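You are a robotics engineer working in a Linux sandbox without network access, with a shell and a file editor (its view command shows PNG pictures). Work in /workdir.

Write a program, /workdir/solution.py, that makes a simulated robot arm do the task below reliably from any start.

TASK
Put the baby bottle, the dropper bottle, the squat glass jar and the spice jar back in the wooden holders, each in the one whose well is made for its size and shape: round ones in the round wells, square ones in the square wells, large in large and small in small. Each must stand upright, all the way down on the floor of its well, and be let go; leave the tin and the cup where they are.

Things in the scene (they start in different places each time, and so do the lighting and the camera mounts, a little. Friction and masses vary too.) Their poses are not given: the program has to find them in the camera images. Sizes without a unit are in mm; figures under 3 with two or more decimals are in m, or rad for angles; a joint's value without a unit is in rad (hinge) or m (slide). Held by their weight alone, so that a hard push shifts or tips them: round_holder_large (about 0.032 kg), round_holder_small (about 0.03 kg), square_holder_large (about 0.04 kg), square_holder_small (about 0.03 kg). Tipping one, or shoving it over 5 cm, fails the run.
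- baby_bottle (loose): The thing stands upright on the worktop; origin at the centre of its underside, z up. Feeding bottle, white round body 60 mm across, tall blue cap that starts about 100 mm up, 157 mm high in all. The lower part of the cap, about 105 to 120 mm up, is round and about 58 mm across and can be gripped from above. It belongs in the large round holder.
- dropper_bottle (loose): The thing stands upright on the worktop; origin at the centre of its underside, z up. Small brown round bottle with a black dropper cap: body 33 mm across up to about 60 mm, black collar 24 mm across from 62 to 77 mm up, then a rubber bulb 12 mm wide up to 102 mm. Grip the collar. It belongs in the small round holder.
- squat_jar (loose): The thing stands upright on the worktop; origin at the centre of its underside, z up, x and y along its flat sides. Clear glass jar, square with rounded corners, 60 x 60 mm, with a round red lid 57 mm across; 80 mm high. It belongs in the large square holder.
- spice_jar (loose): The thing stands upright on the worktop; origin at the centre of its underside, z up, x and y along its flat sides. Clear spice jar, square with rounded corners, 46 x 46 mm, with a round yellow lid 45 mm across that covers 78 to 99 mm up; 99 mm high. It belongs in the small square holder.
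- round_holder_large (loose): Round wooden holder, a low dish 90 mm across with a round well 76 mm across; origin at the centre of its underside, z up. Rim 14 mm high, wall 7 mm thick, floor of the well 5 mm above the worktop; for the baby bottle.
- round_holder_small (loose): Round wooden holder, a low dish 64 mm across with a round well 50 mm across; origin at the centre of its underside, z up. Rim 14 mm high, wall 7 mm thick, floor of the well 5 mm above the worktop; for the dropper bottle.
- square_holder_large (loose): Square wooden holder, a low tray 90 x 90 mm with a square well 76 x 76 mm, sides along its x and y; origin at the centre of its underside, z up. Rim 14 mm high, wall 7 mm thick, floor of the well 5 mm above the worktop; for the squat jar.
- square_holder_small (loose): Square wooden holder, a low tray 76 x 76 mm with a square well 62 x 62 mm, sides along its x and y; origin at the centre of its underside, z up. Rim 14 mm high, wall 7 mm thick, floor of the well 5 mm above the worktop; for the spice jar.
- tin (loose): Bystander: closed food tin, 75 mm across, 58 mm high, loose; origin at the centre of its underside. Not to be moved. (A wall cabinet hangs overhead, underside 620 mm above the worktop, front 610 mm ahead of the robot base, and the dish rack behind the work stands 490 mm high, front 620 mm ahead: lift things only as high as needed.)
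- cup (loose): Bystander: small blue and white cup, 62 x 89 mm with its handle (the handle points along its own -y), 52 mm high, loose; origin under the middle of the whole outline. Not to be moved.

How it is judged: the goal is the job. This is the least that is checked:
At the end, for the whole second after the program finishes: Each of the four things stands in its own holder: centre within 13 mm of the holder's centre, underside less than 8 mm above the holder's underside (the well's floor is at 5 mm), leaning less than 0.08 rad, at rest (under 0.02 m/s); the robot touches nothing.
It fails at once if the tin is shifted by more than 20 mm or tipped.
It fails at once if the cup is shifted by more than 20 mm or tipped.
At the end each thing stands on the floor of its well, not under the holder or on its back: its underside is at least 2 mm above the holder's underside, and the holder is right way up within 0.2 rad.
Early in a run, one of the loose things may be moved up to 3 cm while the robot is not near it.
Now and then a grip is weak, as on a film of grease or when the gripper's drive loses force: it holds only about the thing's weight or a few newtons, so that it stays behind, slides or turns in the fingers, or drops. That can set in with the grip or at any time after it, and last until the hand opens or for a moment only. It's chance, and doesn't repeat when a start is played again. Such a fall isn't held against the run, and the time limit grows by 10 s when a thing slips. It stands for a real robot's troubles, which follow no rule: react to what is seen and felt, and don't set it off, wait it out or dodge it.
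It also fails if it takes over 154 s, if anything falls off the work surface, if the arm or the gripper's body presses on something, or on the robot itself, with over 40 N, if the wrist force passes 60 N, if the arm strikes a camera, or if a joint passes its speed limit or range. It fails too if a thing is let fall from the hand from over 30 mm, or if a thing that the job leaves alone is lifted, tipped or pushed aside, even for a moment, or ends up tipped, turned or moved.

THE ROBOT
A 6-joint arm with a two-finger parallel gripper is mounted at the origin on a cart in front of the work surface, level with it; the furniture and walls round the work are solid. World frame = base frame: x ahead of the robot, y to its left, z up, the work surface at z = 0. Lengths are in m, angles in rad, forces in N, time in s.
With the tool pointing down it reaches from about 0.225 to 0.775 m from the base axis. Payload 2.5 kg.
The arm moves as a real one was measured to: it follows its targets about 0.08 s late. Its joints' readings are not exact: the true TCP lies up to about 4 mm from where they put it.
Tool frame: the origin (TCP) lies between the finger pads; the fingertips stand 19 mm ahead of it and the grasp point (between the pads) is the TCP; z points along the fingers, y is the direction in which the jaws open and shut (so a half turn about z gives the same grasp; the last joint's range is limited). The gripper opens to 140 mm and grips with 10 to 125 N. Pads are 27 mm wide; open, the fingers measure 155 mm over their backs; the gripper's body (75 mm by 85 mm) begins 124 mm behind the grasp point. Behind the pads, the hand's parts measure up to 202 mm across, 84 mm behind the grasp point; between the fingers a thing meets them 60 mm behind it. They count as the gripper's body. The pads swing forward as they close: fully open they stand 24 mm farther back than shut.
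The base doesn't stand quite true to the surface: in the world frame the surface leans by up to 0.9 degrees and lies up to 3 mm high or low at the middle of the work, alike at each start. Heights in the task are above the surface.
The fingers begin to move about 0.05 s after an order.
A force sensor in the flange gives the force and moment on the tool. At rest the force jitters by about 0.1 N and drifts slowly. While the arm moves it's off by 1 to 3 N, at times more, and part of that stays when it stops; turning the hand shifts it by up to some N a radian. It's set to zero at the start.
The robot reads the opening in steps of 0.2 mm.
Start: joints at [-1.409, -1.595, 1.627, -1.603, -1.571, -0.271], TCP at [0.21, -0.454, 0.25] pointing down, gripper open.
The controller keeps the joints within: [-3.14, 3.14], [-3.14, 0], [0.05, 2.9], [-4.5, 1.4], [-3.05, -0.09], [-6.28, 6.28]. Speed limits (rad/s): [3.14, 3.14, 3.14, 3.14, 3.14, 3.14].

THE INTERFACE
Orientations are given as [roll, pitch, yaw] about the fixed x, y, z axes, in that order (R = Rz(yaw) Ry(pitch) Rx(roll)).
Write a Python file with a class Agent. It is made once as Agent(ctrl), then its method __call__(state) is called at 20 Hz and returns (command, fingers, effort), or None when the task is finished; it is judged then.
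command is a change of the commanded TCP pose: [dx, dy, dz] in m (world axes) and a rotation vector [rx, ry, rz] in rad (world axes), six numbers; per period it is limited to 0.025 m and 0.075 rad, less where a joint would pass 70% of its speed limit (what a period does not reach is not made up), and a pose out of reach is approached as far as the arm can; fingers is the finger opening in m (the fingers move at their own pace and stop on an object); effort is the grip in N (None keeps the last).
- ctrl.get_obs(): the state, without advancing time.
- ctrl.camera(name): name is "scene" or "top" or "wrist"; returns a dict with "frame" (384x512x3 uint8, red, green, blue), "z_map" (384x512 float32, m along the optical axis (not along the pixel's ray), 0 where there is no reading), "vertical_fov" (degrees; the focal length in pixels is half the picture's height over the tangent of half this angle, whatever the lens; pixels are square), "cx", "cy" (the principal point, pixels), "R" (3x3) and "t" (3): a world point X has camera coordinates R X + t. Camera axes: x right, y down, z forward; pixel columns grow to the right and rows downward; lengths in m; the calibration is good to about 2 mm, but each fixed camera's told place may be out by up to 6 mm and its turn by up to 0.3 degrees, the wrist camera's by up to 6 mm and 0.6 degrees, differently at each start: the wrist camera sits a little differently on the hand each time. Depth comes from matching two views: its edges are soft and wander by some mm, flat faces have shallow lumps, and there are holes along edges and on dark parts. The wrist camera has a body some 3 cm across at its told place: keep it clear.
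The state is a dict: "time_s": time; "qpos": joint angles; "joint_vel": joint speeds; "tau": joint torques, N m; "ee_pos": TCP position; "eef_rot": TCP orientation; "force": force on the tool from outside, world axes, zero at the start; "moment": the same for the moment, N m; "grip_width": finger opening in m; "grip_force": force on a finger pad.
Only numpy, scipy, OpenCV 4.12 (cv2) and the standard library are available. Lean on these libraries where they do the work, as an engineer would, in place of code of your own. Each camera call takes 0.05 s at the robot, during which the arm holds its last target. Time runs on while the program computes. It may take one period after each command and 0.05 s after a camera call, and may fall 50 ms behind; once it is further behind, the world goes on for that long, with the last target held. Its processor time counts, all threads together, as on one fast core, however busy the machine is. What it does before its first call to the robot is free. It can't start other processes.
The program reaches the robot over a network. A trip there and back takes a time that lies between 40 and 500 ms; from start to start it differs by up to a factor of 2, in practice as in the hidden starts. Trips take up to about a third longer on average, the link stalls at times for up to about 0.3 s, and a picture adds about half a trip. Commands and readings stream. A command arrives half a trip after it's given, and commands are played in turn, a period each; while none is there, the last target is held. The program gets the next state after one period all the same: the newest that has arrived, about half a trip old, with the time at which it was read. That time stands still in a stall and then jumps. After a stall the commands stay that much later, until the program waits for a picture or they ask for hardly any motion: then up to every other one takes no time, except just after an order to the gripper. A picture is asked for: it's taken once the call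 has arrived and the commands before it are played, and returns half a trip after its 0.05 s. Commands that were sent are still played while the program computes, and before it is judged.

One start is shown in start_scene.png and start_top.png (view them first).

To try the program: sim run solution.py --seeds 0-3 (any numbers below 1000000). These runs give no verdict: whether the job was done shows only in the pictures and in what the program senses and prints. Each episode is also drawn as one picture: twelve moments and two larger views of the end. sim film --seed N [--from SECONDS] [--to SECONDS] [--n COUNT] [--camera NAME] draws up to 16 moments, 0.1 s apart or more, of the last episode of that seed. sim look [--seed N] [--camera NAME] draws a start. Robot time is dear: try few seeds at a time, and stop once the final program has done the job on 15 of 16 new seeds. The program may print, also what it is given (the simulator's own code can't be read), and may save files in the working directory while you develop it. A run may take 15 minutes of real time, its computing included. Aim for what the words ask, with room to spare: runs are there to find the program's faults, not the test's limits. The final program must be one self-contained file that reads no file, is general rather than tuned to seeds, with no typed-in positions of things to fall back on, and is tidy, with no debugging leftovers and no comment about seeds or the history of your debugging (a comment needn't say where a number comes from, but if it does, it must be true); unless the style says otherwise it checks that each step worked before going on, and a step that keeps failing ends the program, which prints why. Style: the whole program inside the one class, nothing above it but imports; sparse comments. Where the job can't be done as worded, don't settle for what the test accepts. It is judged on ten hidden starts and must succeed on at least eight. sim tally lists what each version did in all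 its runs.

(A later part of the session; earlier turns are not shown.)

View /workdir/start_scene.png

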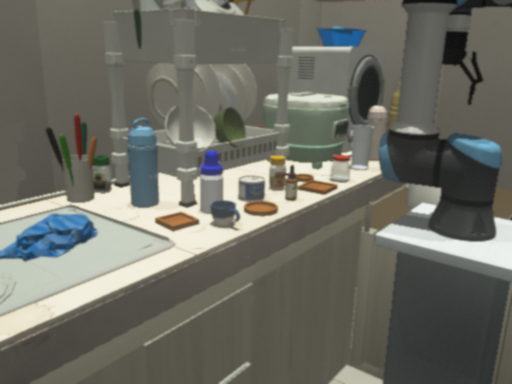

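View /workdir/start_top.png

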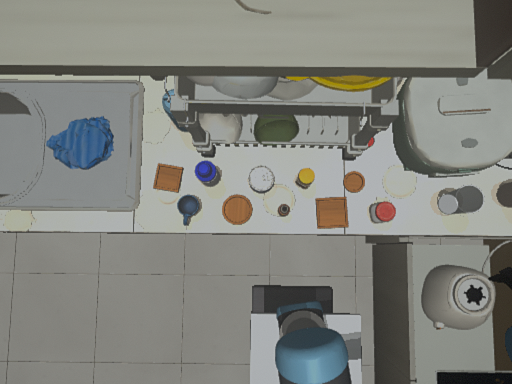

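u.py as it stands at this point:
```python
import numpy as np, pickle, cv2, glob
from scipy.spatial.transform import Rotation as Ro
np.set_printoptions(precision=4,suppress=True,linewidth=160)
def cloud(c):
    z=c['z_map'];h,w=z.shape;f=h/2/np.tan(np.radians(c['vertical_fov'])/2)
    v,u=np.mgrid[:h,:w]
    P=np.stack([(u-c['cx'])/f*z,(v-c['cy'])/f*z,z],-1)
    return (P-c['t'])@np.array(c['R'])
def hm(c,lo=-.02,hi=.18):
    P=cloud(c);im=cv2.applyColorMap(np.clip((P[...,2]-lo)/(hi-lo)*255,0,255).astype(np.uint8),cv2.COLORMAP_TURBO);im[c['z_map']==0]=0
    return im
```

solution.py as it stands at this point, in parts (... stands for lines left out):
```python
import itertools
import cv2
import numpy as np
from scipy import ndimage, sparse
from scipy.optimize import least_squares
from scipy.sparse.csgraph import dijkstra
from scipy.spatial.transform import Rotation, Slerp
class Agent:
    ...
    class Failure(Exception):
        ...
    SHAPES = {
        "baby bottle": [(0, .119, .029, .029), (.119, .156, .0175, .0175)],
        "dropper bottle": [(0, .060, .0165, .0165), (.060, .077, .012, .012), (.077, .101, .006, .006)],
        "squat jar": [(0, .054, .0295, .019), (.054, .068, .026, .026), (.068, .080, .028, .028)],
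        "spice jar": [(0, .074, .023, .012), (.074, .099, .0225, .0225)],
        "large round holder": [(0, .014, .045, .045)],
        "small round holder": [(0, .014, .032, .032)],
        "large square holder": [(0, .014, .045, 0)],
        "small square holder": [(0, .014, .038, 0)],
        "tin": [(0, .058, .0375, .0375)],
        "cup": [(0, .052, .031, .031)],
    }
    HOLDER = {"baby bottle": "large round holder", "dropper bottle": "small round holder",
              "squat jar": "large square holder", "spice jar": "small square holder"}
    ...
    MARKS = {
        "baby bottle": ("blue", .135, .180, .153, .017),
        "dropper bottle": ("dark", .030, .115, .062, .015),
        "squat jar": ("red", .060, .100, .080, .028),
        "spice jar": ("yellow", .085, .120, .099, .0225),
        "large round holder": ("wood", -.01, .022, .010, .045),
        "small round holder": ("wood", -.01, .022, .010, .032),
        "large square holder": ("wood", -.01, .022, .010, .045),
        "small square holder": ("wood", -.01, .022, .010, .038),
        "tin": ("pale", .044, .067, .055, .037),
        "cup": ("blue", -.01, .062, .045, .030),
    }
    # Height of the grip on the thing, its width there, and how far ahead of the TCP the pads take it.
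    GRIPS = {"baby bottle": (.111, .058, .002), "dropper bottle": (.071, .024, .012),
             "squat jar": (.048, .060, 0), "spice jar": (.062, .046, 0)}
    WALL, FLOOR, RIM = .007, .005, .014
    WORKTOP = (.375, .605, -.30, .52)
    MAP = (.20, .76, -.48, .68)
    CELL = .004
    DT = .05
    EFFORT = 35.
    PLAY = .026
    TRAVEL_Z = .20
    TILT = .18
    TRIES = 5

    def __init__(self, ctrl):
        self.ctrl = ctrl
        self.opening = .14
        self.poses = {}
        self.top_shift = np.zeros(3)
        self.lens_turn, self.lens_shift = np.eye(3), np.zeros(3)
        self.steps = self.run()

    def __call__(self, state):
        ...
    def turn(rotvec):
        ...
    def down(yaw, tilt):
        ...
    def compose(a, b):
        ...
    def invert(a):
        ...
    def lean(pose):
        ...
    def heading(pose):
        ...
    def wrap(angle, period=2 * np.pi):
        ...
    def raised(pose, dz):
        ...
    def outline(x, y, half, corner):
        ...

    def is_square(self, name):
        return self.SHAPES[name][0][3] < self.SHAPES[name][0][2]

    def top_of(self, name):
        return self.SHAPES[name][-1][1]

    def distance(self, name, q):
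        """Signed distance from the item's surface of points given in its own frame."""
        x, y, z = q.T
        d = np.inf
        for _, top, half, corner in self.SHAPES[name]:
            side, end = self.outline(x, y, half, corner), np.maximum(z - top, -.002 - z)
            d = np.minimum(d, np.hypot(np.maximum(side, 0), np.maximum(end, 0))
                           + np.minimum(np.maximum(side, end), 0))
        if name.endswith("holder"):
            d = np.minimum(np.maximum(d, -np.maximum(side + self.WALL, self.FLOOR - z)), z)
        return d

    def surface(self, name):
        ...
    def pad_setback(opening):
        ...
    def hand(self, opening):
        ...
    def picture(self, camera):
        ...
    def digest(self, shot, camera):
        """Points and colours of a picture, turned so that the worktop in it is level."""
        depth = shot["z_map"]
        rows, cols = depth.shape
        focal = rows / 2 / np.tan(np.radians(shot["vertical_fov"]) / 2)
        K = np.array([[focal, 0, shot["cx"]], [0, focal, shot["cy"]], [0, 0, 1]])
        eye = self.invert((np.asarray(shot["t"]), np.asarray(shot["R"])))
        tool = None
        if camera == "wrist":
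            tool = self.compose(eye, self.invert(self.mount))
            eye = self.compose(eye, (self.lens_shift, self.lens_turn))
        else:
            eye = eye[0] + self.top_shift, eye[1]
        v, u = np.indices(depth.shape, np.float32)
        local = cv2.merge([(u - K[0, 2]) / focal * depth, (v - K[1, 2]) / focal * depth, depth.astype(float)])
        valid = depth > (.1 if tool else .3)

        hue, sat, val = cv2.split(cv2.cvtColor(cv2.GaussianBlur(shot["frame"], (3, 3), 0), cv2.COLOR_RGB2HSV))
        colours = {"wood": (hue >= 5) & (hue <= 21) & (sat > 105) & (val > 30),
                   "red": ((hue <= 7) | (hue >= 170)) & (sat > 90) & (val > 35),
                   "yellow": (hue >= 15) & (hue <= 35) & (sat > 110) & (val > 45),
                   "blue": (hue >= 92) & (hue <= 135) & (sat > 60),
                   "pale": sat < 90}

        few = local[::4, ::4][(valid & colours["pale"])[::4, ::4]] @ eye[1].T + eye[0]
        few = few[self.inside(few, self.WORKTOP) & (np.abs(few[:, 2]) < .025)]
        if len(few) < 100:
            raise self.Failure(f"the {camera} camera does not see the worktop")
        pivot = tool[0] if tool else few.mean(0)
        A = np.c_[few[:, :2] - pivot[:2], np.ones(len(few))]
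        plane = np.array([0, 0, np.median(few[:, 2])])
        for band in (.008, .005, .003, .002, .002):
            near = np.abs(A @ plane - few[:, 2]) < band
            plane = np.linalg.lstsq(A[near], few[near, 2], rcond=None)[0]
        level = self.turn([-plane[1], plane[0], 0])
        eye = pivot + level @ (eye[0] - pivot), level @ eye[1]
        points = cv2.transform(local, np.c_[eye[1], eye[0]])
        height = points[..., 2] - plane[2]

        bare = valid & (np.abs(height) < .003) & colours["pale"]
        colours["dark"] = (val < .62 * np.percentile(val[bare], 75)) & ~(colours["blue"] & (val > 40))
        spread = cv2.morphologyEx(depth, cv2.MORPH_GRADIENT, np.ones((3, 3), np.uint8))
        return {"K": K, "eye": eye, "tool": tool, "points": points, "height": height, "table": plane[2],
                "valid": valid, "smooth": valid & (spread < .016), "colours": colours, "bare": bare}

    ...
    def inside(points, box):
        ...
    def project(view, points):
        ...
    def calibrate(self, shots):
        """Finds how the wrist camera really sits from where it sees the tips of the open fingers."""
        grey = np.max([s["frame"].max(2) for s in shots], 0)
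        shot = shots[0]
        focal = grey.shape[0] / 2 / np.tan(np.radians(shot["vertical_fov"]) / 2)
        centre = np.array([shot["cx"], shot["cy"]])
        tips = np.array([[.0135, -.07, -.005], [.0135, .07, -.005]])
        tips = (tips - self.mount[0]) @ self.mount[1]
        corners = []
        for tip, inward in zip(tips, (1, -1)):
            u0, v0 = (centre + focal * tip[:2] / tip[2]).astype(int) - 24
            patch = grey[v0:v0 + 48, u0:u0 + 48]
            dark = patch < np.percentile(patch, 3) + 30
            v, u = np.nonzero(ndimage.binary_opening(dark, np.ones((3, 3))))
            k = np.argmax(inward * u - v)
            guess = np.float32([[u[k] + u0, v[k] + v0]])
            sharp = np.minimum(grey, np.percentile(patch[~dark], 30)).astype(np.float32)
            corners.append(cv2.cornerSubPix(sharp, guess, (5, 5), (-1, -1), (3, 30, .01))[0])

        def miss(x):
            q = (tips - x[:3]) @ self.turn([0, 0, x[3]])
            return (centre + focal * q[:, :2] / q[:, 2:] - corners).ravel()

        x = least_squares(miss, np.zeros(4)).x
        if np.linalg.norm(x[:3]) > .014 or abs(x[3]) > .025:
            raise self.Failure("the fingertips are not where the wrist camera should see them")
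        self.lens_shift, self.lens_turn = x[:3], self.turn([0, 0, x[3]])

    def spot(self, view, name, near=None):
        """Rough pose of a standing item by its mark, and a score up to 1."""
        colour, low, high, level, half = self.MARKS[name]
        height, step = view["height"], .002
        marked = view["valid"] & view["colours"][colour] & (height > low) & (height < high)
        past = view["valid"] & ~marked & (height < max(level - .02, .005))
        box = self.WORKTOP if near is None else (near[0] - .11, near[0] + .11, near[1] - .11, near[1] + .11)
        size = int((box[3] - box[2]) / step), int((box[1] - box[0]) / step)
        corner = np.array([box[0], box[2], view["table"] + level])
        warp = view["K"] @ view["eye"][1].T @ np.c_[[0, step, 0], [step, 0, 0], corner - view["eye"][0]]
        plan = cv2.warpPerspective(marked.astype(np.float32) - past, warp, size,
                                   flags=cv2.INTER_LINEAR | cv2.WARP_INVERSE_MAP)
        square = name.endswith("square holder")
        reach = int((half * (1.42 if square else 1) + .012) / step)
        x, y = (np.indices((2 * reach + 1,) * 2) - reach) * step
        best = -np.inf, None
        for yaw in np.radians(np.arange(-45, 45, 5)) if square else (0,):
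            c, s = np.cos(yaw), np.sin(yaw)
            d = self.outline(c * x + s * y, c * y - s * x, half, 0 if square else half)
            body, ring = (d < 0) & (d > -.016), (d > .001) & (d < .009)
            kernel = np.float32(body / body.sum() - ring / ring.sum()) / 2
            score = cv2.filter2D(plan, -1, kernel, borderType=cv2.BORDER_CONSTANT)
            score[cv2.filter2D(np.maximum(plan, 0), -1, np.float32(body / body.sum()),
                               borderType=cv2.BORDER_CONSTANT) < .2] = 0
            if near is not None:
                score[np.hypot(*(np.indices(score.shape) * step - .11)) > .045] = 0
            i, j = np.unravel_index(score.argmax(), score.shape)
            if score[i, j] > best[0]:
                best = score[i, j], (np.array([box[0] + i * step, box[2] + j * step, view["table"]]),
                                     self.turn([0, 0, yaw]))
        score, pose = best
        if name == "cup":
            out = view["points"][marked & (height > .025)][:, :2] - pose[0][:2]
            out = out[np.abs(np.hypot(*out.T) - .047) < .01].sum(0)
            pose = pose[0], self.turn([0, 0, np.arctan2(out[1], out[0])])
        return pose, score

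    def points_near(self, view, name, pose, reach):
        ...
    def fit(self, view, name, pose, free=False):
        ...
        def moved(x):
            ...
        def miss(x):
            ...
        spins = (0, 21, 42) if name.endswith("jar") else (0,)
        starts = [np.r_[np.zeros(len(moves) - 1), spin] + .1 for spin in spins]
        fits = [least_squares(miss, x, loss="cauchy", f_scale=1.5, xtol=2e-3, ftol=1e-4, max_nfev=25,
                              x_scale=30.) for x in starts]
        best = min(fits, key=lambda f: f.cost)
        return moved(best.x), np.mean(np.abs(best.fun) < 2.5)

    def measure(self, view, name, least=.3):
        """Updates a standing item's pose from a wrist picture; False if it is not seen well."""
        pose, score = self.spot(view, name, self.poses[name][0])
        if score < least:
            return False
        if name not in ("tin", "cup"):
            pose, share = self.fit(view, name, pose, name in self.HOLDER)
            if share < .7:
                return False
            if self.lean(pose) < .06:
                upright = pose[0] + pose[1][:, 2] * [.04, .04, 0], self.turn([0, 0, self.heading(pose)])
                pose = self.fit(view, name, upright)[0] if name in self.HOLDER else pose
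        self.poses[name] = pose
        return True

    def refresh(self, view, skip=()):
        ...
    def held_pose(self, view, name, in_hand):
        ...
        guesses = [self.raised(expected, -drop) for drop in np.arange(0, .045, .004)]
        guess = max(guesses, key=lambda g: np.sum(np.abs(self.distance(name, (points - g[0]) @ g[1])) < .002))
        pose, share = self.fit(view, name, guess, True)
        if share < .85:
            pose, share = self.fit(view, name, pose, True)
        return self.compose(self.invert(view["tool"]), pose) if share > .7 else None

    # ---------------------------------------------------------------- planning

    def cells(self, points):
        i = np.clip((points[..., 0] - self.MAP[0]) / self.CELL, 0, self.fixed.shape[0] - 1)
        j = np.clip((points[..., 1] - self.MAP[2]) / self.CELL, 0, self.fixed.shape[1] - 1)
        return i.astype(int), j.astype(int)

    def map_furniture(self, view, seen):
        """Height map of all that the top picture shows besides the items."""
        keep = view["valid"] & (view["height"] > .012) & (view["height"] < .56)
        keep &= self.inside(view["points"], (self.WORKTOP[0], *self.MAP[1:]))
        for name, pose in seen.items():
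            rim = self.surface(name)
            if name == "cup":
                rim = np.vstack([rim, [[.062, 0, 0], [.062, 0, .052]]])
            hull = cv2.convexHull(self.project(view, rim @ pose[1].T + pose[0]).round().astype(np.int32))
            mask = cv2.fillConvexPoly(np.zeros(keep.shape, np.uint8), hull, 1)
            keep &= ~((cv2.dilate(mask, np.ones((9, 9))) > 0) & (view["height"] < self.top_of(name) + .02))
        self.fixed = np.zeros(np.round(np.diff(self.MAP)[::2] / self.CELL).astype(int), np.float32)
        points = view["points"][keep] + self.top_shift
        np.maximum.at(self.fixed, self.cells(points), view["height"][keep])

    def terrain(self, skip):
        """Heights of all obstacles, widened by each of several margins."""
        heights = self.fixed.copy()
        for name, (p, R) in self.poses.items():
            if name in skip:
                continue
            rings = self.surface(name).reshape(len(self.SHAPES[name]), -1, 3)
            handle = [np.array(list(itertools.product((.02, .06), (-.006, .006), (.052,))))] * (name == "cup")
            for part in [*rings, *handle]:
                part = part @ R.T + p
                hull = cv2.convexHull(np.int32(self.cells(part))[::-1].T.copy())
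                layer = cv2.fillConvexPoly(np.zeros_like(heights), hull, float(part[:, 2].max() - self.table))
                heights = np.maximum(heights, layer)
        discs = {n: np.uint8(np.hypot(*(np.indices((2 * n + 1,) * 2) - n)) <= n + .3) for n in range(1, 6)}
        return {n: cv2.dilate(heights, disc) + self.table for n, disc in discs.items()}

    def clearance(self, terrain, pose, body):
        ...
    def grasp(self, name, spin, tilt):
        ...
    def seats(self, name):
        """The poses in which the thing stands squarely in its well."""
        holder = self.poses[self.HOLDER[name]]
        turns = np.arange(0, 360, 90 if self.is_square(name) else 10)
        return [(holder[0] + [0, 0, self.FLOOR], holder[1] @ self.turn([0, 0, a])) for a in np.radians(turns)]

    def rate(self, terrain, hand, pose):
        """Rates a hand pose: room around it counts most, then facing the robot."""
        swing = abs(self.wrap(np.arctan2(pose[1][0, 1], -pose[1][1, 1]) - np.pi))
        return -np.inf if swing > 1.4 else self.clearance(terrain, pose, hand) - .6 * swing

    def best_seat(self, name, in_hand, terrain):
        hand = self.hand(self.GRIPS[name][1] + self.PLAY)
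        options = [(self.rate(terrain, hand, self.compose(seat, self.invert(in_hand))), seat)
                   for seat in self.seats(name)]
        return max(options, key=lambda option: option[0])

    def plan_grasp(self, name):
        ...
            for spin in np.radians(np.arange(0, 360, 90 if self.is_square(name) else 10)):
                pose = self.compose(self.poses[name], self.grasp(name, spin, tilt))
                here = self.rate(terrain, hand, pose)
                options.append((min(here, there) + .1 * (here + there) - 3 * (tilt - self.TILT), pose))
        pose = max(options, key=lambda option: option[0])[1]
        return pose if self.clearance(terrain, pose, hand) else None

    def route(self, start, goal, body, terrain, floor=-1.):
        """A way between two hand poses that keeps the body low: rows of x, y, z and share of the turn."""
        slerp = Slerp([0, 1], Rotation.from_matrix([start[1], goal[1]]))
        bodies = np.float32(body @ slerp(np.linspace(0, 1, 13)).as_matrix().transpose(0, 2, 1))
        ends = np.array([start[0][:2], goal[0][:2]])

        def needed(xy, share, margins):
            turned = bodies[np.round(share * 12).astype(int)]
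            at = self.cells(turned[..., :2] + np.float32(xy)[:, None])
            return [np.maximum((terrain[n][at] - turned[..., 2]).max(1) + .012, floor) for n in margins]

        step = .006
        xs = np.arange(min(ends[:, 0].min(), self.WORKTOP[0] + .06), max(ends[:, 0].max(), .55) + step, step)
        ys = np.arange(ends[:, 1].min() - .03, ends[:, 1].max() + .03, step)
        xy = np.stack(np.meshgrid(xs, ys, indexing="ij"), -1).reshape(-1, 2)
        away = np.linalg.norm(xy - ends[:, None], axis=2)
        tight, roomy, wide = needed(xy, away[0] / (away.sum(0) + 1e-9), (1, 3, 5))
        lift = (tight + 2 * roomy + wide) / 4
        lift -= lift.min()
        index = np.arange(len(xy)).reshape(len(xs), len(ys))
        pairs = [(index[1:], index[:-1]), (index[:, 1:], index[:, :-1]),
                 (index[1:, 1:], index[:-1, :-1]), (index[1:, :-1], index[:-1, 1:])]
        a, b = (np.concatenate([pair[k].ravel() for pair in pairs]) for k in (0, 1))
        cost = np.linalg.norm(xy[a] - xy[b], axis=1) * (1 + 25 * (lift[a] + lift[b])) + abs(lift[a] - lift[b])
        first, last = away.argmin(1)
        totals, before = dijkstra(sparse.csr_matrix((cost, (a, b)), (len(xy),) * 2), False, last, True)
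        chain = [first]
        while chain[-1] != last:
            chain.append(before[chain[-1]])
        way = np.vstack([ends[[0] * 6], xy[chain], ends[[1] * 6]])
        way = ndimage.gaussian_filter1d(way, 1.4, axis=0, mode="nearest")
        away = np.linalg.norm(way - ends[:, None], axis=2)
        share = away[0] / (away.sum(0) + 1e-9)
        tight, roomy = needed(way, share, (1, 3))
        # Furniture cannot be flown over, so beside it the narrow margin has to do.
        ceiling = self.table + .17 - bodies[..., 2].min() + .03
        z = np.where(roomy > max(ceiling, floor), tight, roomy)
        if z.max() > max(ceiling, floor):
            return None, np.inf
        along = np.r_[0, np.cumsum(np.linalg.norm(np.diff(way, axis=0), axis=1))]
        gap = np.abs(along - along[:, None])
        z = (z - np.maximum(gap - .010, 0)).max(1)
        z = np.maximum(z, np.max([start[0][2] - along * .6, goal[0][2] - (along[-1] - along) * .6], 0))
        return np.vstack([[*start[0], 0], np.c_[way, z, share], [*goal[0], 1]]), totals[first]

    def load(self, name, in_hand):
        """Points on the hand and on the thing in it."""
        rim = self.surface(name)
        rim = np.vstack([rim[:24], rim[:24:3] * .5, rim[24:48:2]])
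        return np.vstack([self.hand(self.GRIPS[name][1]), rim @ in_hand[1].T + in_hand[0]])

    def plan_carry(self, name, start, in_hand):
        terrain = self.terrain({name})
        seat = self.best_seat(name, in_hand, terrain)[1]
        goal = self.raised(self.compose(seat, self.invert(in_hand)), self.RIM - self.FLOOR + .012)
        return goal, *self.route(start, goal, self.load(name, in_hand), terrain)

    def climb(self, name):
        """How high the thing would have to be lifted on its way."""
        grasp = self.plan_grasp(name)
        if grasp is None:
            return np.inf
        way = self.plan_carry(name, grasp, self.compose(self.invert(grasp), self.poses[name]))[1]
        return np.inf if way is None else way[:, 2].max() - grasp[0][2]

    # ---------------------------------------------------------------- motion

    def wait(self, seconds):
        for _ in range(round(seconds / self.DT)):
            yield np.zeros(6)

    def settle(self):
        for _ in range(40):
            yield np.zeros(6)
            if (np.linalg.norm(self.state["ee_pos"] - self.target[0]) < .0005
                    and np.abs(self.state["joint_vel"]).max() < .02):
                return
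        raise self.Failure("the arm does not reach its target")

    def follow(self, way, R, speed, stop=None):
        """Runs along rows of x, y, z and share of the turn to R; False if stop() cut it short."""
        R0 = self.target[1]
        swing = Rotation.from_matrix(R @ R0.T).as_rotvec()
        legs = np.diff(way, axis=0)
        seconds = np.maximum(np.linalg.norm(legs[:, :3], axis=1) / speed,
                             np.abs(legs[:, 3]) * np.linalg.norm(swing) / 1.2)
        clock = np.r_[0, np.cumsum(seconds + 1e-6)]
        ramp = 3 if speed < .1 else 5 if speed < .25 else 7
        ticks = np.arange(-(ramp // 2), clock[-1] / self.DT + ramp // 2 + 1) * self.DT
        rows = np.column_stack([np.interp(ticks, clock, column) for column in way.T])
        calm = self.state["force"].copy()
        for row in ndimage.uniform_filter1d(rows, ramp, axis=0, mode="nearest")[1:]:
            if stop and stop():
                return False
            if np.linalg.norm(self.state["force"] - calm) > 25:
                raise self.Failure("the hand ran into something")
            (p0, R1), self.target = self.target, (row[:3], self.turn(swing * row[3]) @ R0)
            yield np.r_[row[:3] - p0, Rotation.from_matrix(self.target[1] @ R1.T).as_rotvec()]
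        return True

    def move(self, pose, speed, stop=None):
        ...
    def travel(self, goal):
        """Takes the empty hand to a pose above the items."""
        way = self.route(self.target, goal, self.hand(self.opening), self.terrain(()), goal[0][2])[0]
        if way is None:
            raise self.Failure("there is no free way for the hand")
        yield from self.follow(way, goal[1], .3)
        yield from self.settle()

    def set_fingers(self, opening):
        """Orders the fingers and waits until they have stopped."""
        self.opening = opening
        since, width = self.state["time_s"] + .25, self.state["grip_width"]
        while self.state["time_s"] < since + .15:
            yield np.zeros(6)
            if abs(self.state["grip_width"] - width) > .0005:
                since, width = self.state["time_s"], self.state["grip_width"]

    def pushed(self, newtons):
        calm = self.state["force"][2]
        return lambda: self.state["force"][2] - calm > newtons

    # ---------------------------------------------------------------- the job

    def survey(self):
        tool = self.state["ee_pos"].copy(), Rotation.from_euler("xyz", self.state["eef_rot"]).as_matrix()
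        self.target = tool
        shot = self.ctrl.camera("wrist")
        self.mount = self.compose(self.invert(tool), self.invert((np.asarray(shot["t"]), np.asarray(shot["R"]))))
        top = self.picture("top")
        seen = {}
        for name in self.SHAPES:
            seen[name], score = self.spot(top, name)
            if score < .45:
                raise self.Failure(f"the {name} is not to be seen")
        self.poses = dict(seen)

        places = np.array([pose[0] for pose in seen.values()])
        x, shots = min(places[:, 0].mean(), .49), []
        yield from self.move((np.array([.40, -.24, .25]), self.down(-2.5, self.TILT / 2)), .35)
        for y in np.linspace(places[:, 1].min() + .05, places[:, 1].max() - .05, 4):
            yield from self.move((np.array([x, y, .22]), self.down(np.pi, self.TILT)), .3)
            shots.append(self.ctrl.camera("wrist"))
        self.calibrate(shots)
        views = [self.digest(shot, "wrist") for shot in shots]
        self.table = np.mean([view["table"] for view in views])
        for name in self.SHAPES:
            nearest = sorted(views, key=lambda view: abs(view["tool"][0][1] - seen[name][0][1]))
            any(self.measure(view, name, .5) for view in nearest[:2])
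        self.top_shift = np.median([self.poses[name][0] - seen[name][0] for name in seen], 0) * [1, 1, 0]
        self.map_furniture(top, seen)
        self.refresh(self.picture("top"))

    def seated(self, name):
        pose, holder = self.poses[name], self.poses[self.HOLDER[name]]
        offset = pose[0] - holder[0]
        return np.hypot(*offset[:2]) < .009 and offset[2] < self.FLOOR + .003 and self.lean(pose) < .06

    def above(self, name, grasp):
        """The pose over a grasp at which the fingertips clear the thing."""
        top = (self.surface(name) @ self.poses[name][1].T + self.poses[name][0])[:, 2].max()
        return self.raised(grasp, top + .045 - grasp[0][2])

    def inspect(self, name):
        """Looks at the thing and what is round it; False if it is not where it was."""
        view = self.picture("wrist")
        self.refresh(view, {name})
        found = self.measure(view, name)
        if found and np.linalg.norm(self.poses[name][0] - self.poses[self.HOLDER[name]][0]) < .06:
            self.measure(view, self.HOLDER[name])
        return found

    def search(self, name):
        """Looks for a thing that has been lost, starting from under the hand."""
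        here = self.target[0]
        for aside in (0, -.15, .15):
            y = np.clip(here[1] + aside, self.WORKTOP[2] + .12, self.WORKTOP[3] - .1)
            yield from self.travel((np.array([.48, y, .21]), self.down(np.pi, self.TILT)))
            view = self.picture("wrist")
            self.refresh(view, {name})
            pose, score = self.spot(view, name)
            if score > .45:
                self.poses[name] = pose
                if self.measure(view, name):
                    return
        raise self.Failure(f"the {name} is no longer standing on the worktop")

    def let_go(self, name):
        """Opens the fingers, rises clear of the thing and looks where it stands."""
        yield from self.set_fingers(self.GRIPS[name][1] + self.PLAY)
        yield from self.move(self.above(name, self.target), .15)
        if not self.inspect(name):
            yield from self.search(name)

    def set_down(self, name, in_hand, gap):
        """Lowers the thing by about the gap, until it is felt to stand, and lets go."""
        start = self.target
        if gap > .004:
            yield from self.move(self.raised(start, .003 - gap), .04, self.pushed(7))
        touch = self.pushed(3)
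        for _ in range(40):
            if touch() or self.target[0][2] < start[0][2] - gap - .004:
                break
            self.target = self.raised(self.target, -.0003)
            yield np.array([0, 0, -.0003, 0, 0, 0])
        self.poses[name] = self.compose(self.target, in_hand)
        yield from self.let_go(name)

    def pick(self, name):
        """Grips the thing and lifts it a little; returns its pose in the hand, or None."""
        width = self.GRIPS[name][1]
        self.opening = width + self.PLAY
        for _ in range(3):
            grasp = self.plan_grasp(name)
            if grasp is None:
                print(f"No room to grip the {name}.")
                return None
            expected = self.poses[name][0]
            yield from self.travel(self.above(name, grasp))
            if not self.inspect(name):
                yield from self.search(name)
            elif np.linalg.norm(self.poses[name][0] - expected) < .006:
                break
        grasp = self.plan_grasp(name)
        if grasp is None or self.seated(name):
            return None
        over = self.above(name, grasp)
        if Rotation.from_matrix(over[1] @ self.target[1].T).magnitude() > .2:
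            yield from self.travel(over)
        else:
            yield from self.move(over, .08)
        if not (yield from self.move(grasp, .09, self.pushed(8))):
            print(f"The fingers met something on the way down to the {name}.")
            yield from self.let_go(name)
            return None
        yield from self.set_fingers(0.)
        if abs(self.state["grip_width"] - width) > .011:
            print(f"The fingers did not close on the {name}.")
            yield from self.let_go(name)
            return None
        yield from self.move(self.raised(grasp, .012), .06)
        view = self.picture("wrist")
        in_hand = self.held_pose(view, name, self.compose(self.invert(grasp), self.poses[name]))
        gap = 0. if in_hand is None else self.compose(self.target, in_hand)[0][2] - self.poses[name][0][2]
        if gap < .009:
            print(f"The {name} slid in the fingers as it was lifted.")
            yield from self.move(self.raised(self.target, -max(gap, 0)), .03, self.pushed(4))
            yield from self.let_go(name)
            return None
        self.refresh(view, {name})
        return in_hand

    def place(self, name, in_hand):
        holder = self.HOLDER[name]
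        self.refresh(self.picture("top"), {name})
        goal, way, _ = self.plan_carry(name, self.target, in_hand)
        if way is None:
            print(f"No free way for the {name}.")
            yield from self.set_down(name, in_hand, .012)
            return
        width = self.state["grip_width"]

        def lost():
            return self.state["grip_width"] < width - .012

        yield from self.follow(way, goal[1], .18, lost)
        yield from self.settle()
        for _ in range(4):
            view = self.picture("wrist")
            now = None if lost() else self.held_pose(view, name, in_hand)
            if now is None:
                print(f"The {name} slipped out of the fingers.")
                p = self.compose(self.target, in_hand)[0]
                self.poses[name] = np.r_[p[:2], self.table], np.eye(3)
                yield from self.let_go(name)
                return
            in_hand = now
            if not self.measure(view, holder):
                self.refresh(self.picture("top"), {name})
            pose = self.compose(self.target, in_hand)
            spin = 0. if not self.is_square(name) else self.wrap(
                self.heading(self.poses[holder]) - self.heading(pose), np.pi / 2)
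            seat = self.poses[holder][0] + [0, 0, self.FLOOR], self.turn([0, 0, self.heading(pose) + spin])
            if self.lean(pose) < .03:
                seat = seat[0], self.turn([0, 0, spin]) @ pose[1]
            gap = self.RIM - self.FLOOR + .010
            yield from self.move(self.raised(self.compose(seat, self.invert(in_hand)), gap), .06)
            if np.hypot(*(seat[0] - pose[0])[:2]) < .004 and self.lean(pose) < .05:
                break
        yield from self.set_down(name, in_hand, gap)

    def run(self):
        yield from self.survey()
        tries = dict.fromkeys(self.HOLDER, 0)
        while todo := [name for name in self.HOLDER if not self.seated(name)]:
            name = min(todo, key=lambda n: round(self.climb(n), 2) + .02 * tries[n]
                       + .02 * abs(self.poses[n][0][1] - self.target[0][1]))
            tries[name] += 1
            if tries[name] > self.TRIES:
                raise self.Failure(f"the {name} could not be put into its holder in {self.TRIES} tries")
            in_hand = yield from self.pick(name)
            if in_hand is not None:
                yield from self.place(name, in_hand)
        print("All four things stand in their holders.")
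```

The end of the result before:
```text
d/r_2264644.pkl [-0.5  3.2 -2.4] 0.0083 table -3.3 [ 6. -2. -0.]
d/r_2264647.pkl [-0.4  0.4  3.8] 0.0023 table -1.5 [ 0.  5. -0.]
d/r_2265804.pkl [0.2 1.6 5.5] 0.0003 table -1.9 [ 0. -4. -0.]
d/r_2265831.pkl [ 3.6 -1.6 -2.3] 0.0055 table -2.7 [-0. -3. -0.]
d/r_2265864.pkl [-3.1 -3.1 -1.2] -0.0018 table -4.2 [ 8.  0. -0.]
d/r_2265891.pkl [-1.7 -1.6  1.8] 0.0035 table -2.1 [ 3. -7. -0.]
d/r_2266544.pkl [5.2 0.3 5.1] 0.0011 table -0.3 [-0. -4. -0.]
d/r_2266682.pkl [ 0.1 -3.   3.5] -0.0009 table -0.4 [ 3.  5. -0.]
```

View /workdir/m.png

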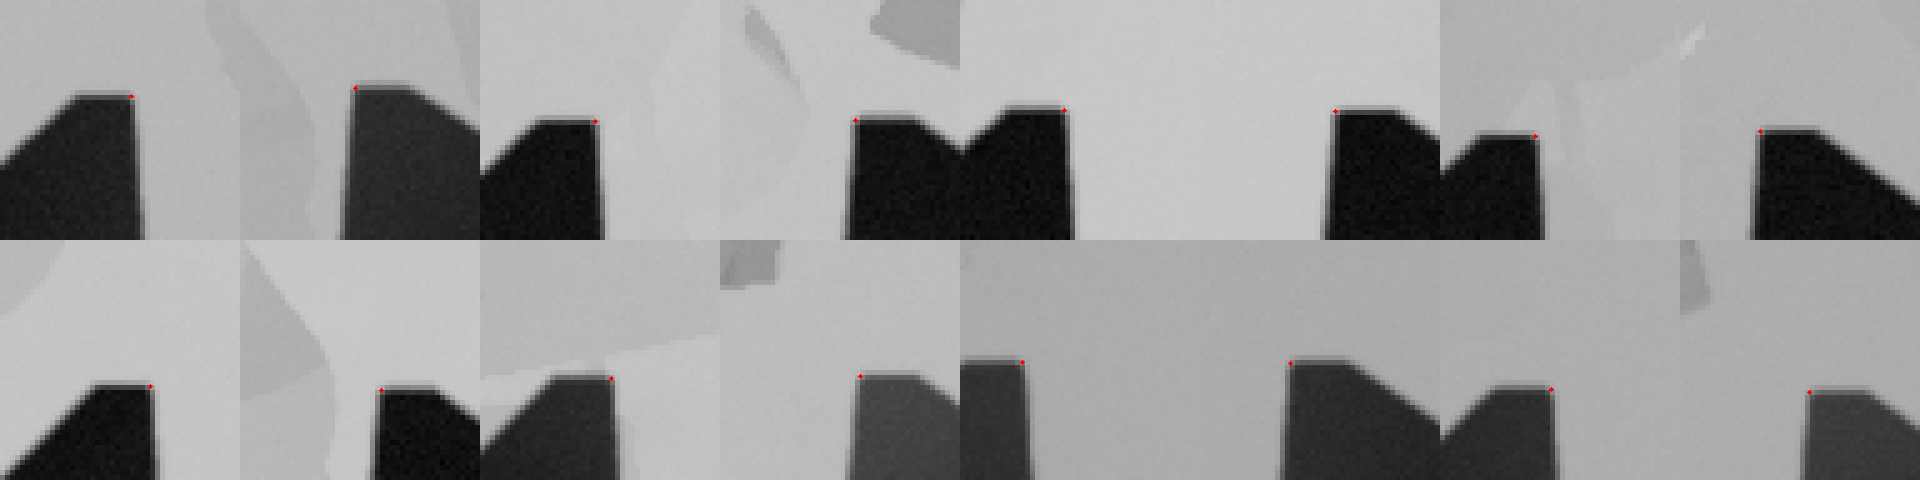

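```bash
cd /workdir; cat > ed.py <<'E'
s=open('solution.py').read()
def rep(a,b):
    global s
    assert s.count(a)==1,(s.count(a),a)
    s=s.replace(a,b)
def between(a,b,new):
    global s
    i=s.index(a);j=s.index(b,i) if b else len(s)
    s=s[:i]+new+s[j:]
rep('''    WALL, FLOOR, RIM = .007, .005, .014
''','''    WALL, RIM = .007, .014
''')
rep('''    EFFORT = 35.
    PLAY = .026
    TRAVEL_Z = .20
''','''    EFFORT = 25.
    PLAYS = (.026, .014)
''')
rep('''        self.opening = .14
''','''        self.opening = .14
        self.play = self.PLAYS[0]
''')
rep('''    def distance(self, name, q):''','''    def floor_of(self, holder):
        # The depth pictures show the square wells 2 mm shallower than the round ones.
        return .007 if self.is_square(holder) else .005

    def distance(self, name, q):''')
rep("self.FLOOR - z)), z)","self.floor_of(name) - z)), z)")
between("        hue, sat, val = cv2.split","        pivot = tool[0]",'''        few = local[::4, ::4] @ eye[1].T + eye[0]
        on_top = valid[::4, ::4] & self.inside(few, self.WORKTOP) & (np.abs(few[..., 2]) < .03)
        if on_top.sum() < 100:
            raise self.Failure(f"the {camera} camera does not see the worktop")
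        white = np.median(shot["frame"][::4, ::4][on_top], 0)
        frame = cv2.transform(cv2.GaussianBlur(shot["frame"], (3, 3), 0), np.diag(white.mean() / white))
        hue, sat, val = cv2.split(cv2.cvtColor(frame, cv2.COLOR_RGB2HSV))
        colours = {"wood": (hue >= 3) & (hue <= 22) & (sat > 55) & (val > 30),
                   "red": ((hue <= 7) | (hue >= 165)) & (sat > 55) & (val > 35),
                   "yellow": (hue >= 14) & (hue <= 38) & (sat > 60) & (val > 45),
                   "blue": (hue >= 90) & (hue <= 135) & (sat > 45),
                   "pale": sat < 50}

        few = few[on_top & ~colours["wood"][::4, ::4]]
''')
rep('''        colours["dark"] = (val < .62 * np.percentile(val[bare], 75)) & ~(colours["blue"] & (val > 40))
''','''        colours["dark"] = val < .65 * np.percentile(val[bare], 85)
        colours["blue or dark"] = colours["blue"] | colours["dark"] & (height > .012) & ~colours["wood"]
''')
rep('"cup": ("blue", -.01','"cup": ("blue or dark", -.01')
rep('''astype(int) - 24
            patch = grey[v0:v0 + 48, u0:u0 + 48]''','''astype(int) - 28
            patch = grey[v0:v0 + 56, u0:u0 + 56]''')
rep('''        if name == "cup":
            out = view''','''        if name == "dropper bottle" and view["tool"]:
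            own = view["points"][marked & view["smooth"]][:, :2]
            own = own[np.hypot(*(own - pose[0][:2]).T) < .03]
            if len(own) > 30:
                pose[0][:2] = np.median(own, 0)
        if name == "cup":
            out = view''')
between("    def measure(self","    # ---------------------------------------------------------------- planning",'''    def best_fit(self, view, name, guesses):
        """The first good free fit from these guesses, else the best one."""
        best = None, -1.
        for guess in guesses:
            pose, share = self.fit(view, name, guess, True)
            if share < .9 or np.linalg.norm(pose[0] - guess[0]) > .005:
                pose, share = self.fit(view, name, pose, True)
            if share > best[1]:
                best = pose, share
            if share > .88:
                break
        return best

    def tipped(self, pose, height, rotvec):
        R = self.turn(rotvec) @ pose[1]
        return pose[0] + (pose[1] - R)[:, 2] * height, R

    def measure(self, view, name, least=.3):
        """Updates a standing item's pose from a wrist picture; False if it is not seen well."""
        pose, score = self.spot(view, name, self.poses[name][0])
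        if score < least:
            return False
        share = 1.
        if name.endswith("holder"):
            pose, share = self.fit(view, name, pose)
        elif name in self.HOLDER:
            leans = [(.25, 0, 0), (-.25, 0, 0), (0, .25, 0), (0, -.25, 0)]
            propped = [self.tipped(self.raised(pose, .006), self.MARKS[name][3], lean) for lean in leans]
            pose, share = self.best_fit(view, name, [pose, *propped])
            if self.lean(pose) < .06:
                upright = pose[0] + pose[1][:, 2] * [.04, .04, 0], self.turn([0, 0, self.heading(pose)])
                pose = self.fit(view, name, upright)[0]
            share *= -.005 < pose[0][2] - view["table"] < .025
        if share > .75:
            self.poses[name] = pose
        return share > .75

    def refresh(self, view, skip=()):
        """Takes over the place of any item that is clearly seen somewhere else than before."""
        for name, pose in self.poses.items():
            u, v = self.project(view, pose[0][None])[0]
            if name in skip or self.lean(pose) > .1 or not (0 < u < 512 and 0 < v < 384):
                continue
            seen, score = self.spot(view, name, pose[0])
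            if score > .68 and np.hypot(*(seen[0] - pose[0])[:2]) > .010:
                if view["tool"]:
                    self.measure(view, name)
                else:
                    self.poses[name] = np.r_[seen[0][:2], pose[0][2]], seen[1] if name == "cup" else pose[1]

    def held_pose(self, view, name, in_hand):
        """Where the thing sits in the hand now, or None if it is not seen there."""
        expected = self.compose(view["tool"], in_hand)
        points = self.points_near(view, name, expected, .025)[::8]
        grip, jaws = (view["tool"][0] - expected[0]) @ expected[1][:, 2], view["tool"][1][:, 1]
        guesses = [self.tipped(self.raised(expected, -drop), grip + drop, jaws * swing)
                   for drop in np.arange(0, .062, .004) for swing in (0, -.12, .12, -.25, .25)]
        guesses.sort(key=lambda g: -np.sum(np.abs(self.distance(name, (points - g[0]) @ g[1])) < .002))
        pose, share = self.best_fit(view, name, guesses[:3])
        return self.compose(self.invert(view["tool"]), pose) if share > .7 else None

''')
between("    def terrain(self","            rings = self.surface",'''    def terrain(self, poses, skip=None):
        """Heights of all obstacles, widened by one to five cells."""
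        heights = self.fixed.copy()
        for name, (p, R) in poses.items():
            if name == skip:
                continue
''')
rep("holder[0] + [0, 0, self.FLOOR], holder[1]","floor, holder[1]")
rep('''        holder = self.poses[self.HOLDER[name]]
        turns =''','''        holder = self.poses[self.HOLDER[name]]
        floor = holder[0] + [0, 0, self.floor_of(self.HOLDER[name])]
        turns =''')
between("    def best_seat(self","    def route(self",'''    def best_seat(self, name, in_hand, terrain, play):
        hand = self.hand(self.GRIPS[name][1] + play)
        options = [(self.rate(terrain, hand, self.compose(seat, self.invert(in_hand))), seat)
                   for seat in self.seats(name)]
        return max(options, key=lambda option: option[0])

    def plan_grasp(self, name, poses):
        """The grip and play of the fingers that leave most room at the thing and at its holder, or None."""
        terrain = self.terrain(poses, name)
        for play in self.PLAYS:
            hand = self.hand(self.GRIPS[name][1] + play)
            options = []
            for tilt in (self.TILT, self.TILT + .12, self.TILT + .24):
                there = self.best_seat(name, self.invert(self.grasp(name, 0, tilt)), terrain, play)[0]
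                for spin in np.radians(np.arange(0, 360, 90 if self.is_square(name) else 10)):
                    pose = self.compose(poses[name], self.grasp(name, spin, tilt))
                    here = self.rate(terrain, hand, pose)
                    options.append((min(here, there) + .1 * (here + there) - 3 * (tilt - self.TILT), pose))
            rating, pose = max(options, key=lambda option: option[0])
            if rating > (1.1 if play == self.PLAYS[0] else 0):
                return pose, play
        return None

''')
rep('''        """A way between two hand poses that keeps the body low: rows of x, y, z and share of the turn."""''','''        """A way between hand poses that keeps the body low (rows of x, y, z, share of the turn), and its cost."""''')
between("    def plan_carry(self","    # ---------------------------------------------------------------- motion",'''    def plan_carry(self, name, start, in_hand, terrain, rest):
        """The hand's pose over a resting pose of the thing, the way there and its cost."""
        goal = self.raised(self.compose(rest, self.invert(in_hand)), self.RIM + .006)
        return goal, *self.route(start, goal, self.load(name, in_hand), terrain)

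    def plan_order(self, todo):
        """The thing to begin with so that, over the whole job, things are carried as low as can be."""
        def cost(name, done):
            poses = {**self.poses, **{n: self.seats(n)[0] for n in done}}
            well = poses[self.HOLDER[name]][0]
            taken = any(np.hypot(*(poses[n][0] - well)[:2]) < self.SHAPES[n][0][2] + self.SHAPES[name][0][2] + .01
                        for n in self.HOLDER if n != name)
            plan = None if taken else self.plan_grasp(name, poses)
            if plan is None:
                return 100. * (len(todo) - len(done))
            in_hand, terrain = self.compose(self.invert(plan[0]), poses[name]), self.terrain(poses, name)
            seat = self.best_seat(name, in_hand, terrain, plan[1])[1]
            return min(self.plan_carry(name, plan[0], in_hand, terrain, seat)[2], 100.)

        costs = {(name, frozenset(done)): cost(name, done) for name in todo for k in range(len(todo))
                 for done in itertools.combinations([n for n in todo if n != name], k)}
        return min(itertools.permutations(todo),
                   key=lambda order: sum(costs[n, frozenset(order[:k])] for k, n in enumerate(order)))[0]

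    def free_spot(self, name, in_hand, terrain):
        """The nearest pose in which the thing can be stood on the bare worktop and let go, or None."""
        now = self.compose(self.target, in_hand)
        R = self.turn([0, 0, self.heading(now)])
        tool = self.compose((np.zeros(3), R), self.invert(in_hand))
        body = np.vstack([self.hand(self.GRIPS[name][1] + self.play) @ tool[1].T + tool[0],
                          self.surface(name)[:24] @ R.T, np.zeros(3)]) + [0, 0, self.table + .004]
        xy = np.mgrid[self.WORKTOP[0] + .06:.555:.006, now[0][1] - .2:now[0][1] + .2:.006].reshape(2, -1).T
        xy = xy[self.inside(xy, np.add(self.WORKTOP, [0, 0, .06, -.06]))]
        xy = xy[np.all(terrain[3][self.cells(body[:, :2] + xy[:, None])] < body[:, 2], axis=1)]
        return (np.r_[xy[np.hypot(*(xy - now[0][:2]).T).argmin()], self.table], R) if len(xy) else None

''')
between("    def settle(self","    def follow(self",'''    def settle(self):
        for _ in range(60):
            yield np.zeros(6)
            miss = np.linalg.norm(self.state["ee_pos"] - self.target[0])
            if miss < .0005 and np.abs(self.state["joint_vel"]).max() < .02:
                return
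        if miss > .004:
            raise self.Failure("the arm does not reach its target")

''')
between("    def wait(self","    def settle(self","")
rep("self.terrain(()), goal[0][2])[0]","self.terrain(self.poses), goal[0][2])[0]")
between("    def set_fingers(self",None,'''    def set_fingers(self, opening):
        """Orders the fingers and waits until they have got there or stopped on something."""
        self.opening = opening
        first = width = self.state["grip_width"]
        start = since = self.state["time_s"]
        while self.state["time_s"] < start + 3:
            yield np.zeros(6)
            if abs(self.state["grip_width"] - width) > .0005:
                since, width = self.state["time_s"], self.state["grip_width"]
            if abs(width - opening) < .001 or abs(width - first) > .003 and self.state["time_s"] > since + .14:
                return

    def pushed(self, newtons):
        calm = self.state["force"][2]
        return lambda: self.state["force"][2] - calm > newtons

    def empty(self):
        return self.state["grip_width"] < .004

    # ---------------------------------------------------------------- the job

    def sweep(self, backward=False):
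        """Flies along the items; returns the wrist pictures."""
        places = np.array([pose[0] for pose in self.poses.values()])
        stops = np.linspace(places[:, 1].min() + .05, places[:, 1].max() - .05, 4)
        shots = []
        for y in stops[::-1] if backward else stops:
            yield from self.move((np.array([.485, y, .22]), self.down(np.pi, self.TILT)), .3)
            shots.append(self.ctrl.camera("wrist"))
        return shots

    def measure_all(self, shots):
        """Measures each item in the picture that shows it best; returns the worktop's height."""
        views = [self.digest(shot, "wrist") for shot in shots]
        for name, (p, _) in list(self.poses.items()):
            nearest = sorted(views, key=lambda view: abs(view["tool"][0][1] - p[1]))
            any(self.measure(view, name, .5) for view in nearest[:2])
        return np.mean([view["table"] for view in views])

    def survey(self):
        self.target = self.state["ee_pos"].copy(), Rotation.from_euler("xyz", self.state["eef_rot"]).as_matrix()
        shot = self.ctrl.camera("wrist")
        self.mount = self.invert(self.compose((np.asarray(shot["t"]), np.asarray(shot["R"])), self.target))
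        for _ in range(3):
            top = self.picture("top")
            spots = {name: self.spot(top, name) for name in self.SHAPES}
            unseen = [name for name in spots if spots[name][1] < .45]
            if not unseen:
                break
        else:
            raise self.Failure(f"the {unseen[0]} is not to be seen")
        seen = {name: spots[name][0] for name in spots}
        self.poses = dict(seen)

        yield from self.move((np.array([.40, -.24, .25]), self.down(-2.5, self.TILT / 2)), .35)
        shots = yield from self.sweep()
        self.calibrate(shots)
        self.table = self.measure_all(shots)
        self.top_shift = np.median([self.poses[name][0] - seen[name][0] for name in seen], 0)
        for name in seen:
            if self.poses[name] is seen[name]:
                self.poses[name] = seen[name][0] + self.top_shift, seen[name][1]
        self.map_furniture(top, seen)
        self.refresh(self.picture("top"))

    def seated(self, name):
        offset = self.poses[name][0] - self.seats(name)[0][0]
        return np.hypot(*offset[:2]) < .009 and offset[2] < .003 and self.lean(self.poses[name]) < .06

    def above(self, name, tool):
        """The hand's pose drawn back along the thing's axis until the fingertips clear it."""
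        p, R = self.poses[name]
        return tool[0] + R[:, 2] * max(self.top_of(name) + .045 - (tool[0] - p) @ R[:, 2], 0), tool[1]

    def inspect(self, name):
        """Looks at the thing and what is round it; searches for it if it is not where it should be."""
        view = self.picture("wrist")
        self.refresh(view, {name})
        if not self.measure(view, name):
            view = yield from self.search(name)
        if np.linalg.norm(self.poses[name][0] - self.poses[self.HOLDER[name]][0]) < .08:
            self.measure(view, self.HOLDER[name])

    def search(self, name):
        last = self.poses[name]
        yield from self.move(self.raised(self.target, max(.21 - self.target[0][2], 0)), .15)
        self.opening = .11
        for aside in (0, -.14, .14):
            y = np.clip(last[0][1] + aside, self.WORKTOP[2] + .12, self.WORKTOP[3] - .1)
            yield from self.travel((np.array([.485, y, .21]), self.down(np.pi, self.TILT)))
            view = self.picture("wrist")
            self.refresh(view, {name})
            for guess in (last, self.spot(view, name)[0]):
                self.poses[name] = guess
                if self.measure(view, name):
                    return view
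            self.poses[name] = last
        raise self.Failure(f"the {name} is no longer standing on the worktop")

    def let_go(self, name):
        """Opens the fingers, rises clear of the thing and looks where it stands."""
        yield from self.set_fingers(self.GRIPS[name][1] + self.play)
        yield from self.move(self.above(name, self.target), .15)
        yield from self.inspect(name)

    def set_down(self, name, in_hand, gap):
        """Lowers the thing by about the gap, until it is felt to stand, and lets go."""
        lowest = self.target[0][2] - gap - .004
        knocked, grip = self.pushed(5), self.state["grip_force"]
        if gap > .004:
            yield from self.move(self.raised(self.target, .003 - gap), .025,
                                 lambda: knocked() or abs(self.state["grip_force"] - grip) > .1 * grip)
        touched = self.pushed(2.5)
        while not (touched() or knocked()) and self.target[0][2] > lowest:
            self.target = self.raised(self.target, -.0003)
            yield np.array([0, 0, -.0003, 0, 0, 0])
        self.poses[name] = self.compose(self.target, in_hand)
        yield from self.let_go(name)

    def approach(self, name):
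        """Brings the open hand over the thing, by sight; returns the grasp, or None if there is none to make."""
        for looks in range(4):
            plan = self.plan_grasp(name, self.poses)
            if plan is None:
                print(f"There is no room to grip the {name}.")
                return None
            grasp, self.play = plan
            self.opening = self.GRIPS[name][1] + self.play
            over = self.above(name, grasp)
            if (looks and np.linalg.norm(over[0] - self.target[0]) < .012
                    and Rotation.from_matrix(over[1] @ self.target[1].T).magnitude() < .2):
                yield from self.move(over, .08)
                return grasp
            yield from self.travel(over)
            self.refresh(self.picture("top"), {name})
            yield from self.inspect(name)
            if self.seated(name):
                return None
        return None

    def pick(self, name):
        """Grips the thing and lifts it a little; returns its pose in the hand, or None."""
        grasp = yield from self.approach(name)
        if grasp is None:
            return None
        if not (yield from self.move(grasp, .07, self.pushed(8))):
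            print(f"The fingers met something on the way down to the {name}.")
            yield from self.let_go(name)
            return None
        yield from self.set_fingers(0.)
        if abs(self.state["grip_width"] - self.GRIPS[name][1]) > .011:
            print(f"The fingers did not close on the {name}.")
            yield from self.let_go(name)
            return None
        yield from self.move(self.raised(grasp, .012), .06)
        expected = self.compose(self.invert(grasp), self.poses[name])
        in_hand = self.held_pose(self.picture("wrist"), name, expected)
        gap = self.compose(self.target, in_hand or expected)[0][2] - self.poses[name][0][2]
        if in_hand is None or gap < .009 or self.weak():
            print(f"The {name} did not come up firmly.")
            yield from self.set_down(name, in_hand or expected, gap)
            return None
        return in_hand

    def weak(self):
        return self.ctrl.get_obs()["grip_force"] < .6 * self.EFFORT

    def carry_leg(self, way, goal, in_hand):
        """Goes on to the goal, or to a low point at which to check the grip; True if it got to the goal."""
        low = self.table + .034 - (goal[1] @ in_hand[0])[2]
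        along = np.r_[0, np.cumsum(np.hypot(*np.diff(way[:, :2], axis=0).T))]
        due = (np.roll(way[:, 2], -1) > low) | (along > .25)
        halts = np.flatnonzero(due & (way[:, 2] <= low) & (along > .08) & (along < along[-1] - .1))
        felt = self.ctrl.get_obs()

        def changed():
            return (abs(self.state["grip_width"] - felt["grip_width"]) > .004 or self.target[0][2] <= low
                    and abs(self.state["grip_force"] - felt["grip_force"]) > .12 * self.EFFORT)

        self.state = felt
        whole = yield from self.follow(way[:halts[0] + 1] if len(halts) else way, goal[1], .18, changed)
        yield from self.settle()
        return whole and not len(halts)

    def place(self, name, in_hand):
        """Carries the thing to its well; one that slides in the fingers is stood down on the way."""
        holder, firm, sliding, spot = self.HOLDER[name], in_hand, False, None
        for _ in range(10):
            terrain = self.terrain(self.poses, name)
            rest = spot or self.best_seat(name, in_hand, terrain, self.play)[1]
            goal, way, cost = self.plan_carry(name, self.target, in_hand, terrain, rest)
            if spot is None and (sliding or way is None) and (free := self.free_spot(name, in_hand, terrain)):
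                other = self.plan_carry(name, self.target, in_hand, terrain, free)
                if other[2] + .1 < cost:
                    rest = spot = free
                    goal, way, cost = other
            if way is None:
                raise self.Failure(f"there is no free way for the {name}")
            arrived = yield from self.carry_leg(way, goal, in_hand)

            view = self.picture("wrist")
            now = self.held_pose(view, name, in_hand)
            self.state = self.ctrl.get_obs()
            if self.empty():
                print(f"The {name} slipped out of the fingers.")
                self.poses[name] = np.r_[self.compose(self.target, in_hand)[0][:2], self.table], np.eye(3)
                yield from self.search(name)
                return
            if not sliding and (now is None or self.weak() or np.linalg.norm(now[0] - firm[0]) > .007):
                print(f"The {name} is not held firmly.")
                sliding = True
            in_hand = now or in_hand
            if arrived and spot is None:
                before = self.poses[holder][0]
                if not self.measure(view, holder):
                    self.refresh(self.picture("top"), {name})
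                arrived = np.linalg.norm(self.poses[holder][0] - before) < .008
                rest = max(self.seats(name), key=lambda seat: np.trace(seat[1].T @ rest[1]))
            if arrived:
                break
        else:
            raise self.Failure(f"the {name} does not get to its holder")

        pose = self.compose(self.target, in_hand)
        spin = self.wrap(self.heading(rest) - self.heading(pose), np.pi / 2) * self.is_square(name)
        level = pose[1] if self.lean(pose) < .03 else self.turn([0, 0, self.heading(pose)])
        hand = self.compose((rest[0], self.turn([0, 0, spin]) @ level), self.invert(in_hand))
        gap = max(pose[0][2] - rest[0][2], .004)
        yield from self.move(self.raised(hand, gap), .06)
        yield from self.set_down(name, in_hand, gap)

    def run(self):
        yield from self.survey()
        tries = dict.fromkeys(self.HOLDER, 0)
        checked = False
        while (todo := [name for name in self.HOLDER if not self.seated(name)]) or not checked:
            checked = not todo
            if checked:
                yield from self.travel((np.array([.485, self.target[0][1], .22]), self.down(np.pi, self.TILT)))
                self.opening = .14
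                self.measure_all((yield from self.sweep(self.target[0][1] > .1)))
                continue
            name = self.plan_order(todo)
            tries[name] += 1
            if tries[name] > self.TRIES:
                raise self.Failure(f"the {name} could not be put into its holder in {self.TRIES} tries")
            in_hand = yield from self.pick(name)
            if in_hand is not None:
                yield from self.place(name, in_hand)
        print("All four things stand in their holders.")
''')
open('solution.py','w').write(s)
E
python3 ed.py
cat > a8.py <<'E'
from u import *
import solution,sys,time
for f in sorted(glob.glob('d/r_*')):
    d=pickle.load(open(f,'rb'));A=solution.Agent(None);A.__dict__.update(d['vars'])
    A.top_shift=np.zeros(3)
    v=A.digest(d['shots'][1][2],'top');sp={n:A.spot(v,n) for n in A.SHAPES};print(f,np.array([sp[n][1] for n in sp]).round(2),end=' ')
    # runner-up: best score away from the find
    ru=[]
    for n in sp:
        w=dict(v);w['valid']=v['valid']&(np.hypot(*(v['points'][...,:2]-sp[n][0][0][:2]).transpose(2,0,1))>.045);ru.append(A.spot(w,n)[1])
    print(np.array(ru).round(2))
    if 'table' not in d['vars']: continue
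    A.state={'grip_width':.14};A.poses={n:sp[n][0] for n in sp};V=[A.digest(s[2],'wrist') for s in d['shots'][2:6]];o=[]
    for n in sp:
        w=min(V,key=lambda w:abs(w['tool'][0][1]-sp[n][0][0][1]));o.append(A.spot(w,n,sp[n][0][0])[1]*(1 if A.measure(w,n,.5) else -1))
    t=time.time();print('   wrist        ',np.array(o).round(2),A.plan_order(list(A.HOLDER)),round(time.time()-t,2))
E
python3 a8.py
```

```text
d/r_2264644.pkl [0.8  0.78 0.89 0.78 0.89 0.89 0.85 0.84 0.85 0.8 ] [0.   0.45 0.   0.   0.62 0.38 0.65 0.61 0.   0.  ]
   wrist         [0.73 0.72 0.92 0.86 0.96 0.97 0.94 0.92 0.84 0.84] dropper bottle 0.76
d/r_2264647.pkl [0.83 0.82 0.87 0.8  0.85 0.84 0.88 0.78 0.84 0.76] [0.   0.43 0.   0.   0.59 0.38 0.61 0.63 0.   0.33]
   wrist         [0.81 0.75 0.93 0.82 0.96 0.96 0.93 0.96 0.87 0.83] dropper bottle 0.83
d/r_2265204.pkl [0.78 0.74 0.86 0.83 0.83 0.89 0.85 0.81 0.79 0.8 ] [0.   0.44 0.   0.   0.63 0.38 0.62 0.6  0.   0.47]
d/r_2265804.pkl [0.85 0.77 0.84 0.78 0.85 0.88 0.83 0.81 0.85 0.85] [0.   0.43 0.   0.   0.63 0.37 0.63 0.62 0.   0.4 ]
   wrist         [0.87 0.82 0.91 0.84 0.95 0.96 0.94 0.93 0.95 0.84] baby bottle 0.57
d/r_2265831.pkl [0.77 0.89 0.86 0.79 0.84 0.89 0.86 0.89 0.82 0.81] [0.   0.43 0.   0.   0.64 0.4  0.62 0.61 0.   0.41]
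   wrist         [ 0.79  0.71  0.96  0.87  0.97  0.98  0.9   0.94 -0.    0.75] dropper bottle 0.69
d/r_2265864.pkl [0.81 0.7  0.87 0.84 0.87 0.88 0.86 0.82 0.82 0.67] [0.   0.42 0.   0.   0.63 0.38 0.62 0.61 0.   0.35]
   wrist         [0.57 0.68 0.95 0.95 0.92 0.95 0.96 0.95 0.82 0.83] baby bottle 0.62
d/r_2265891.pkl [0.8  0.76 0.86 0.8  0.87 0.88 0.79 0.82 0.84 0.8 ] [0.   0.5  0.   0.   0.65 0.38 0.63 0.65 0.   0.43]
   wrist         [0.86 0.64 0.91 0.93 0.96 0.96 0.93 0.92 0.96 0.79] baby bottle 0.68
d/r_2265911.pkl [0.78 0.68 0.86 0.79 0.83 0.87 0.85 0.88 0.85 0.66] [0.   0.46 0.   0.   0.62 0.4  0.62 0.6  0.   0.32]
d/r_2266544.pkl [0.78 0.82 0.86 0.83 0.83 0.92 0.83 0.86 0.81 0.78] [0.   0.4  0.   0.   0.66 0.39 0.61 0.59 0.   0.41]
   wrist         [0.92 0.8  0.95 0.87 0.95 0.96 0.91 0.96 0.97 0.76] dropper bottle 0.64
d/r_2266682.pkl [0.79 0.81 0.86 0.75 0.82 0.87 0.87 0.86 0.81 0.71] [0.   0.46 0.   0.   0.65 0.39 0.64 0.58 0.   0.46]
   wrist         [0.75 0.85 0.95 0.85 0.96 0.97 0.94 0.92 0.82 0.87] dropper bottle 0.61
```

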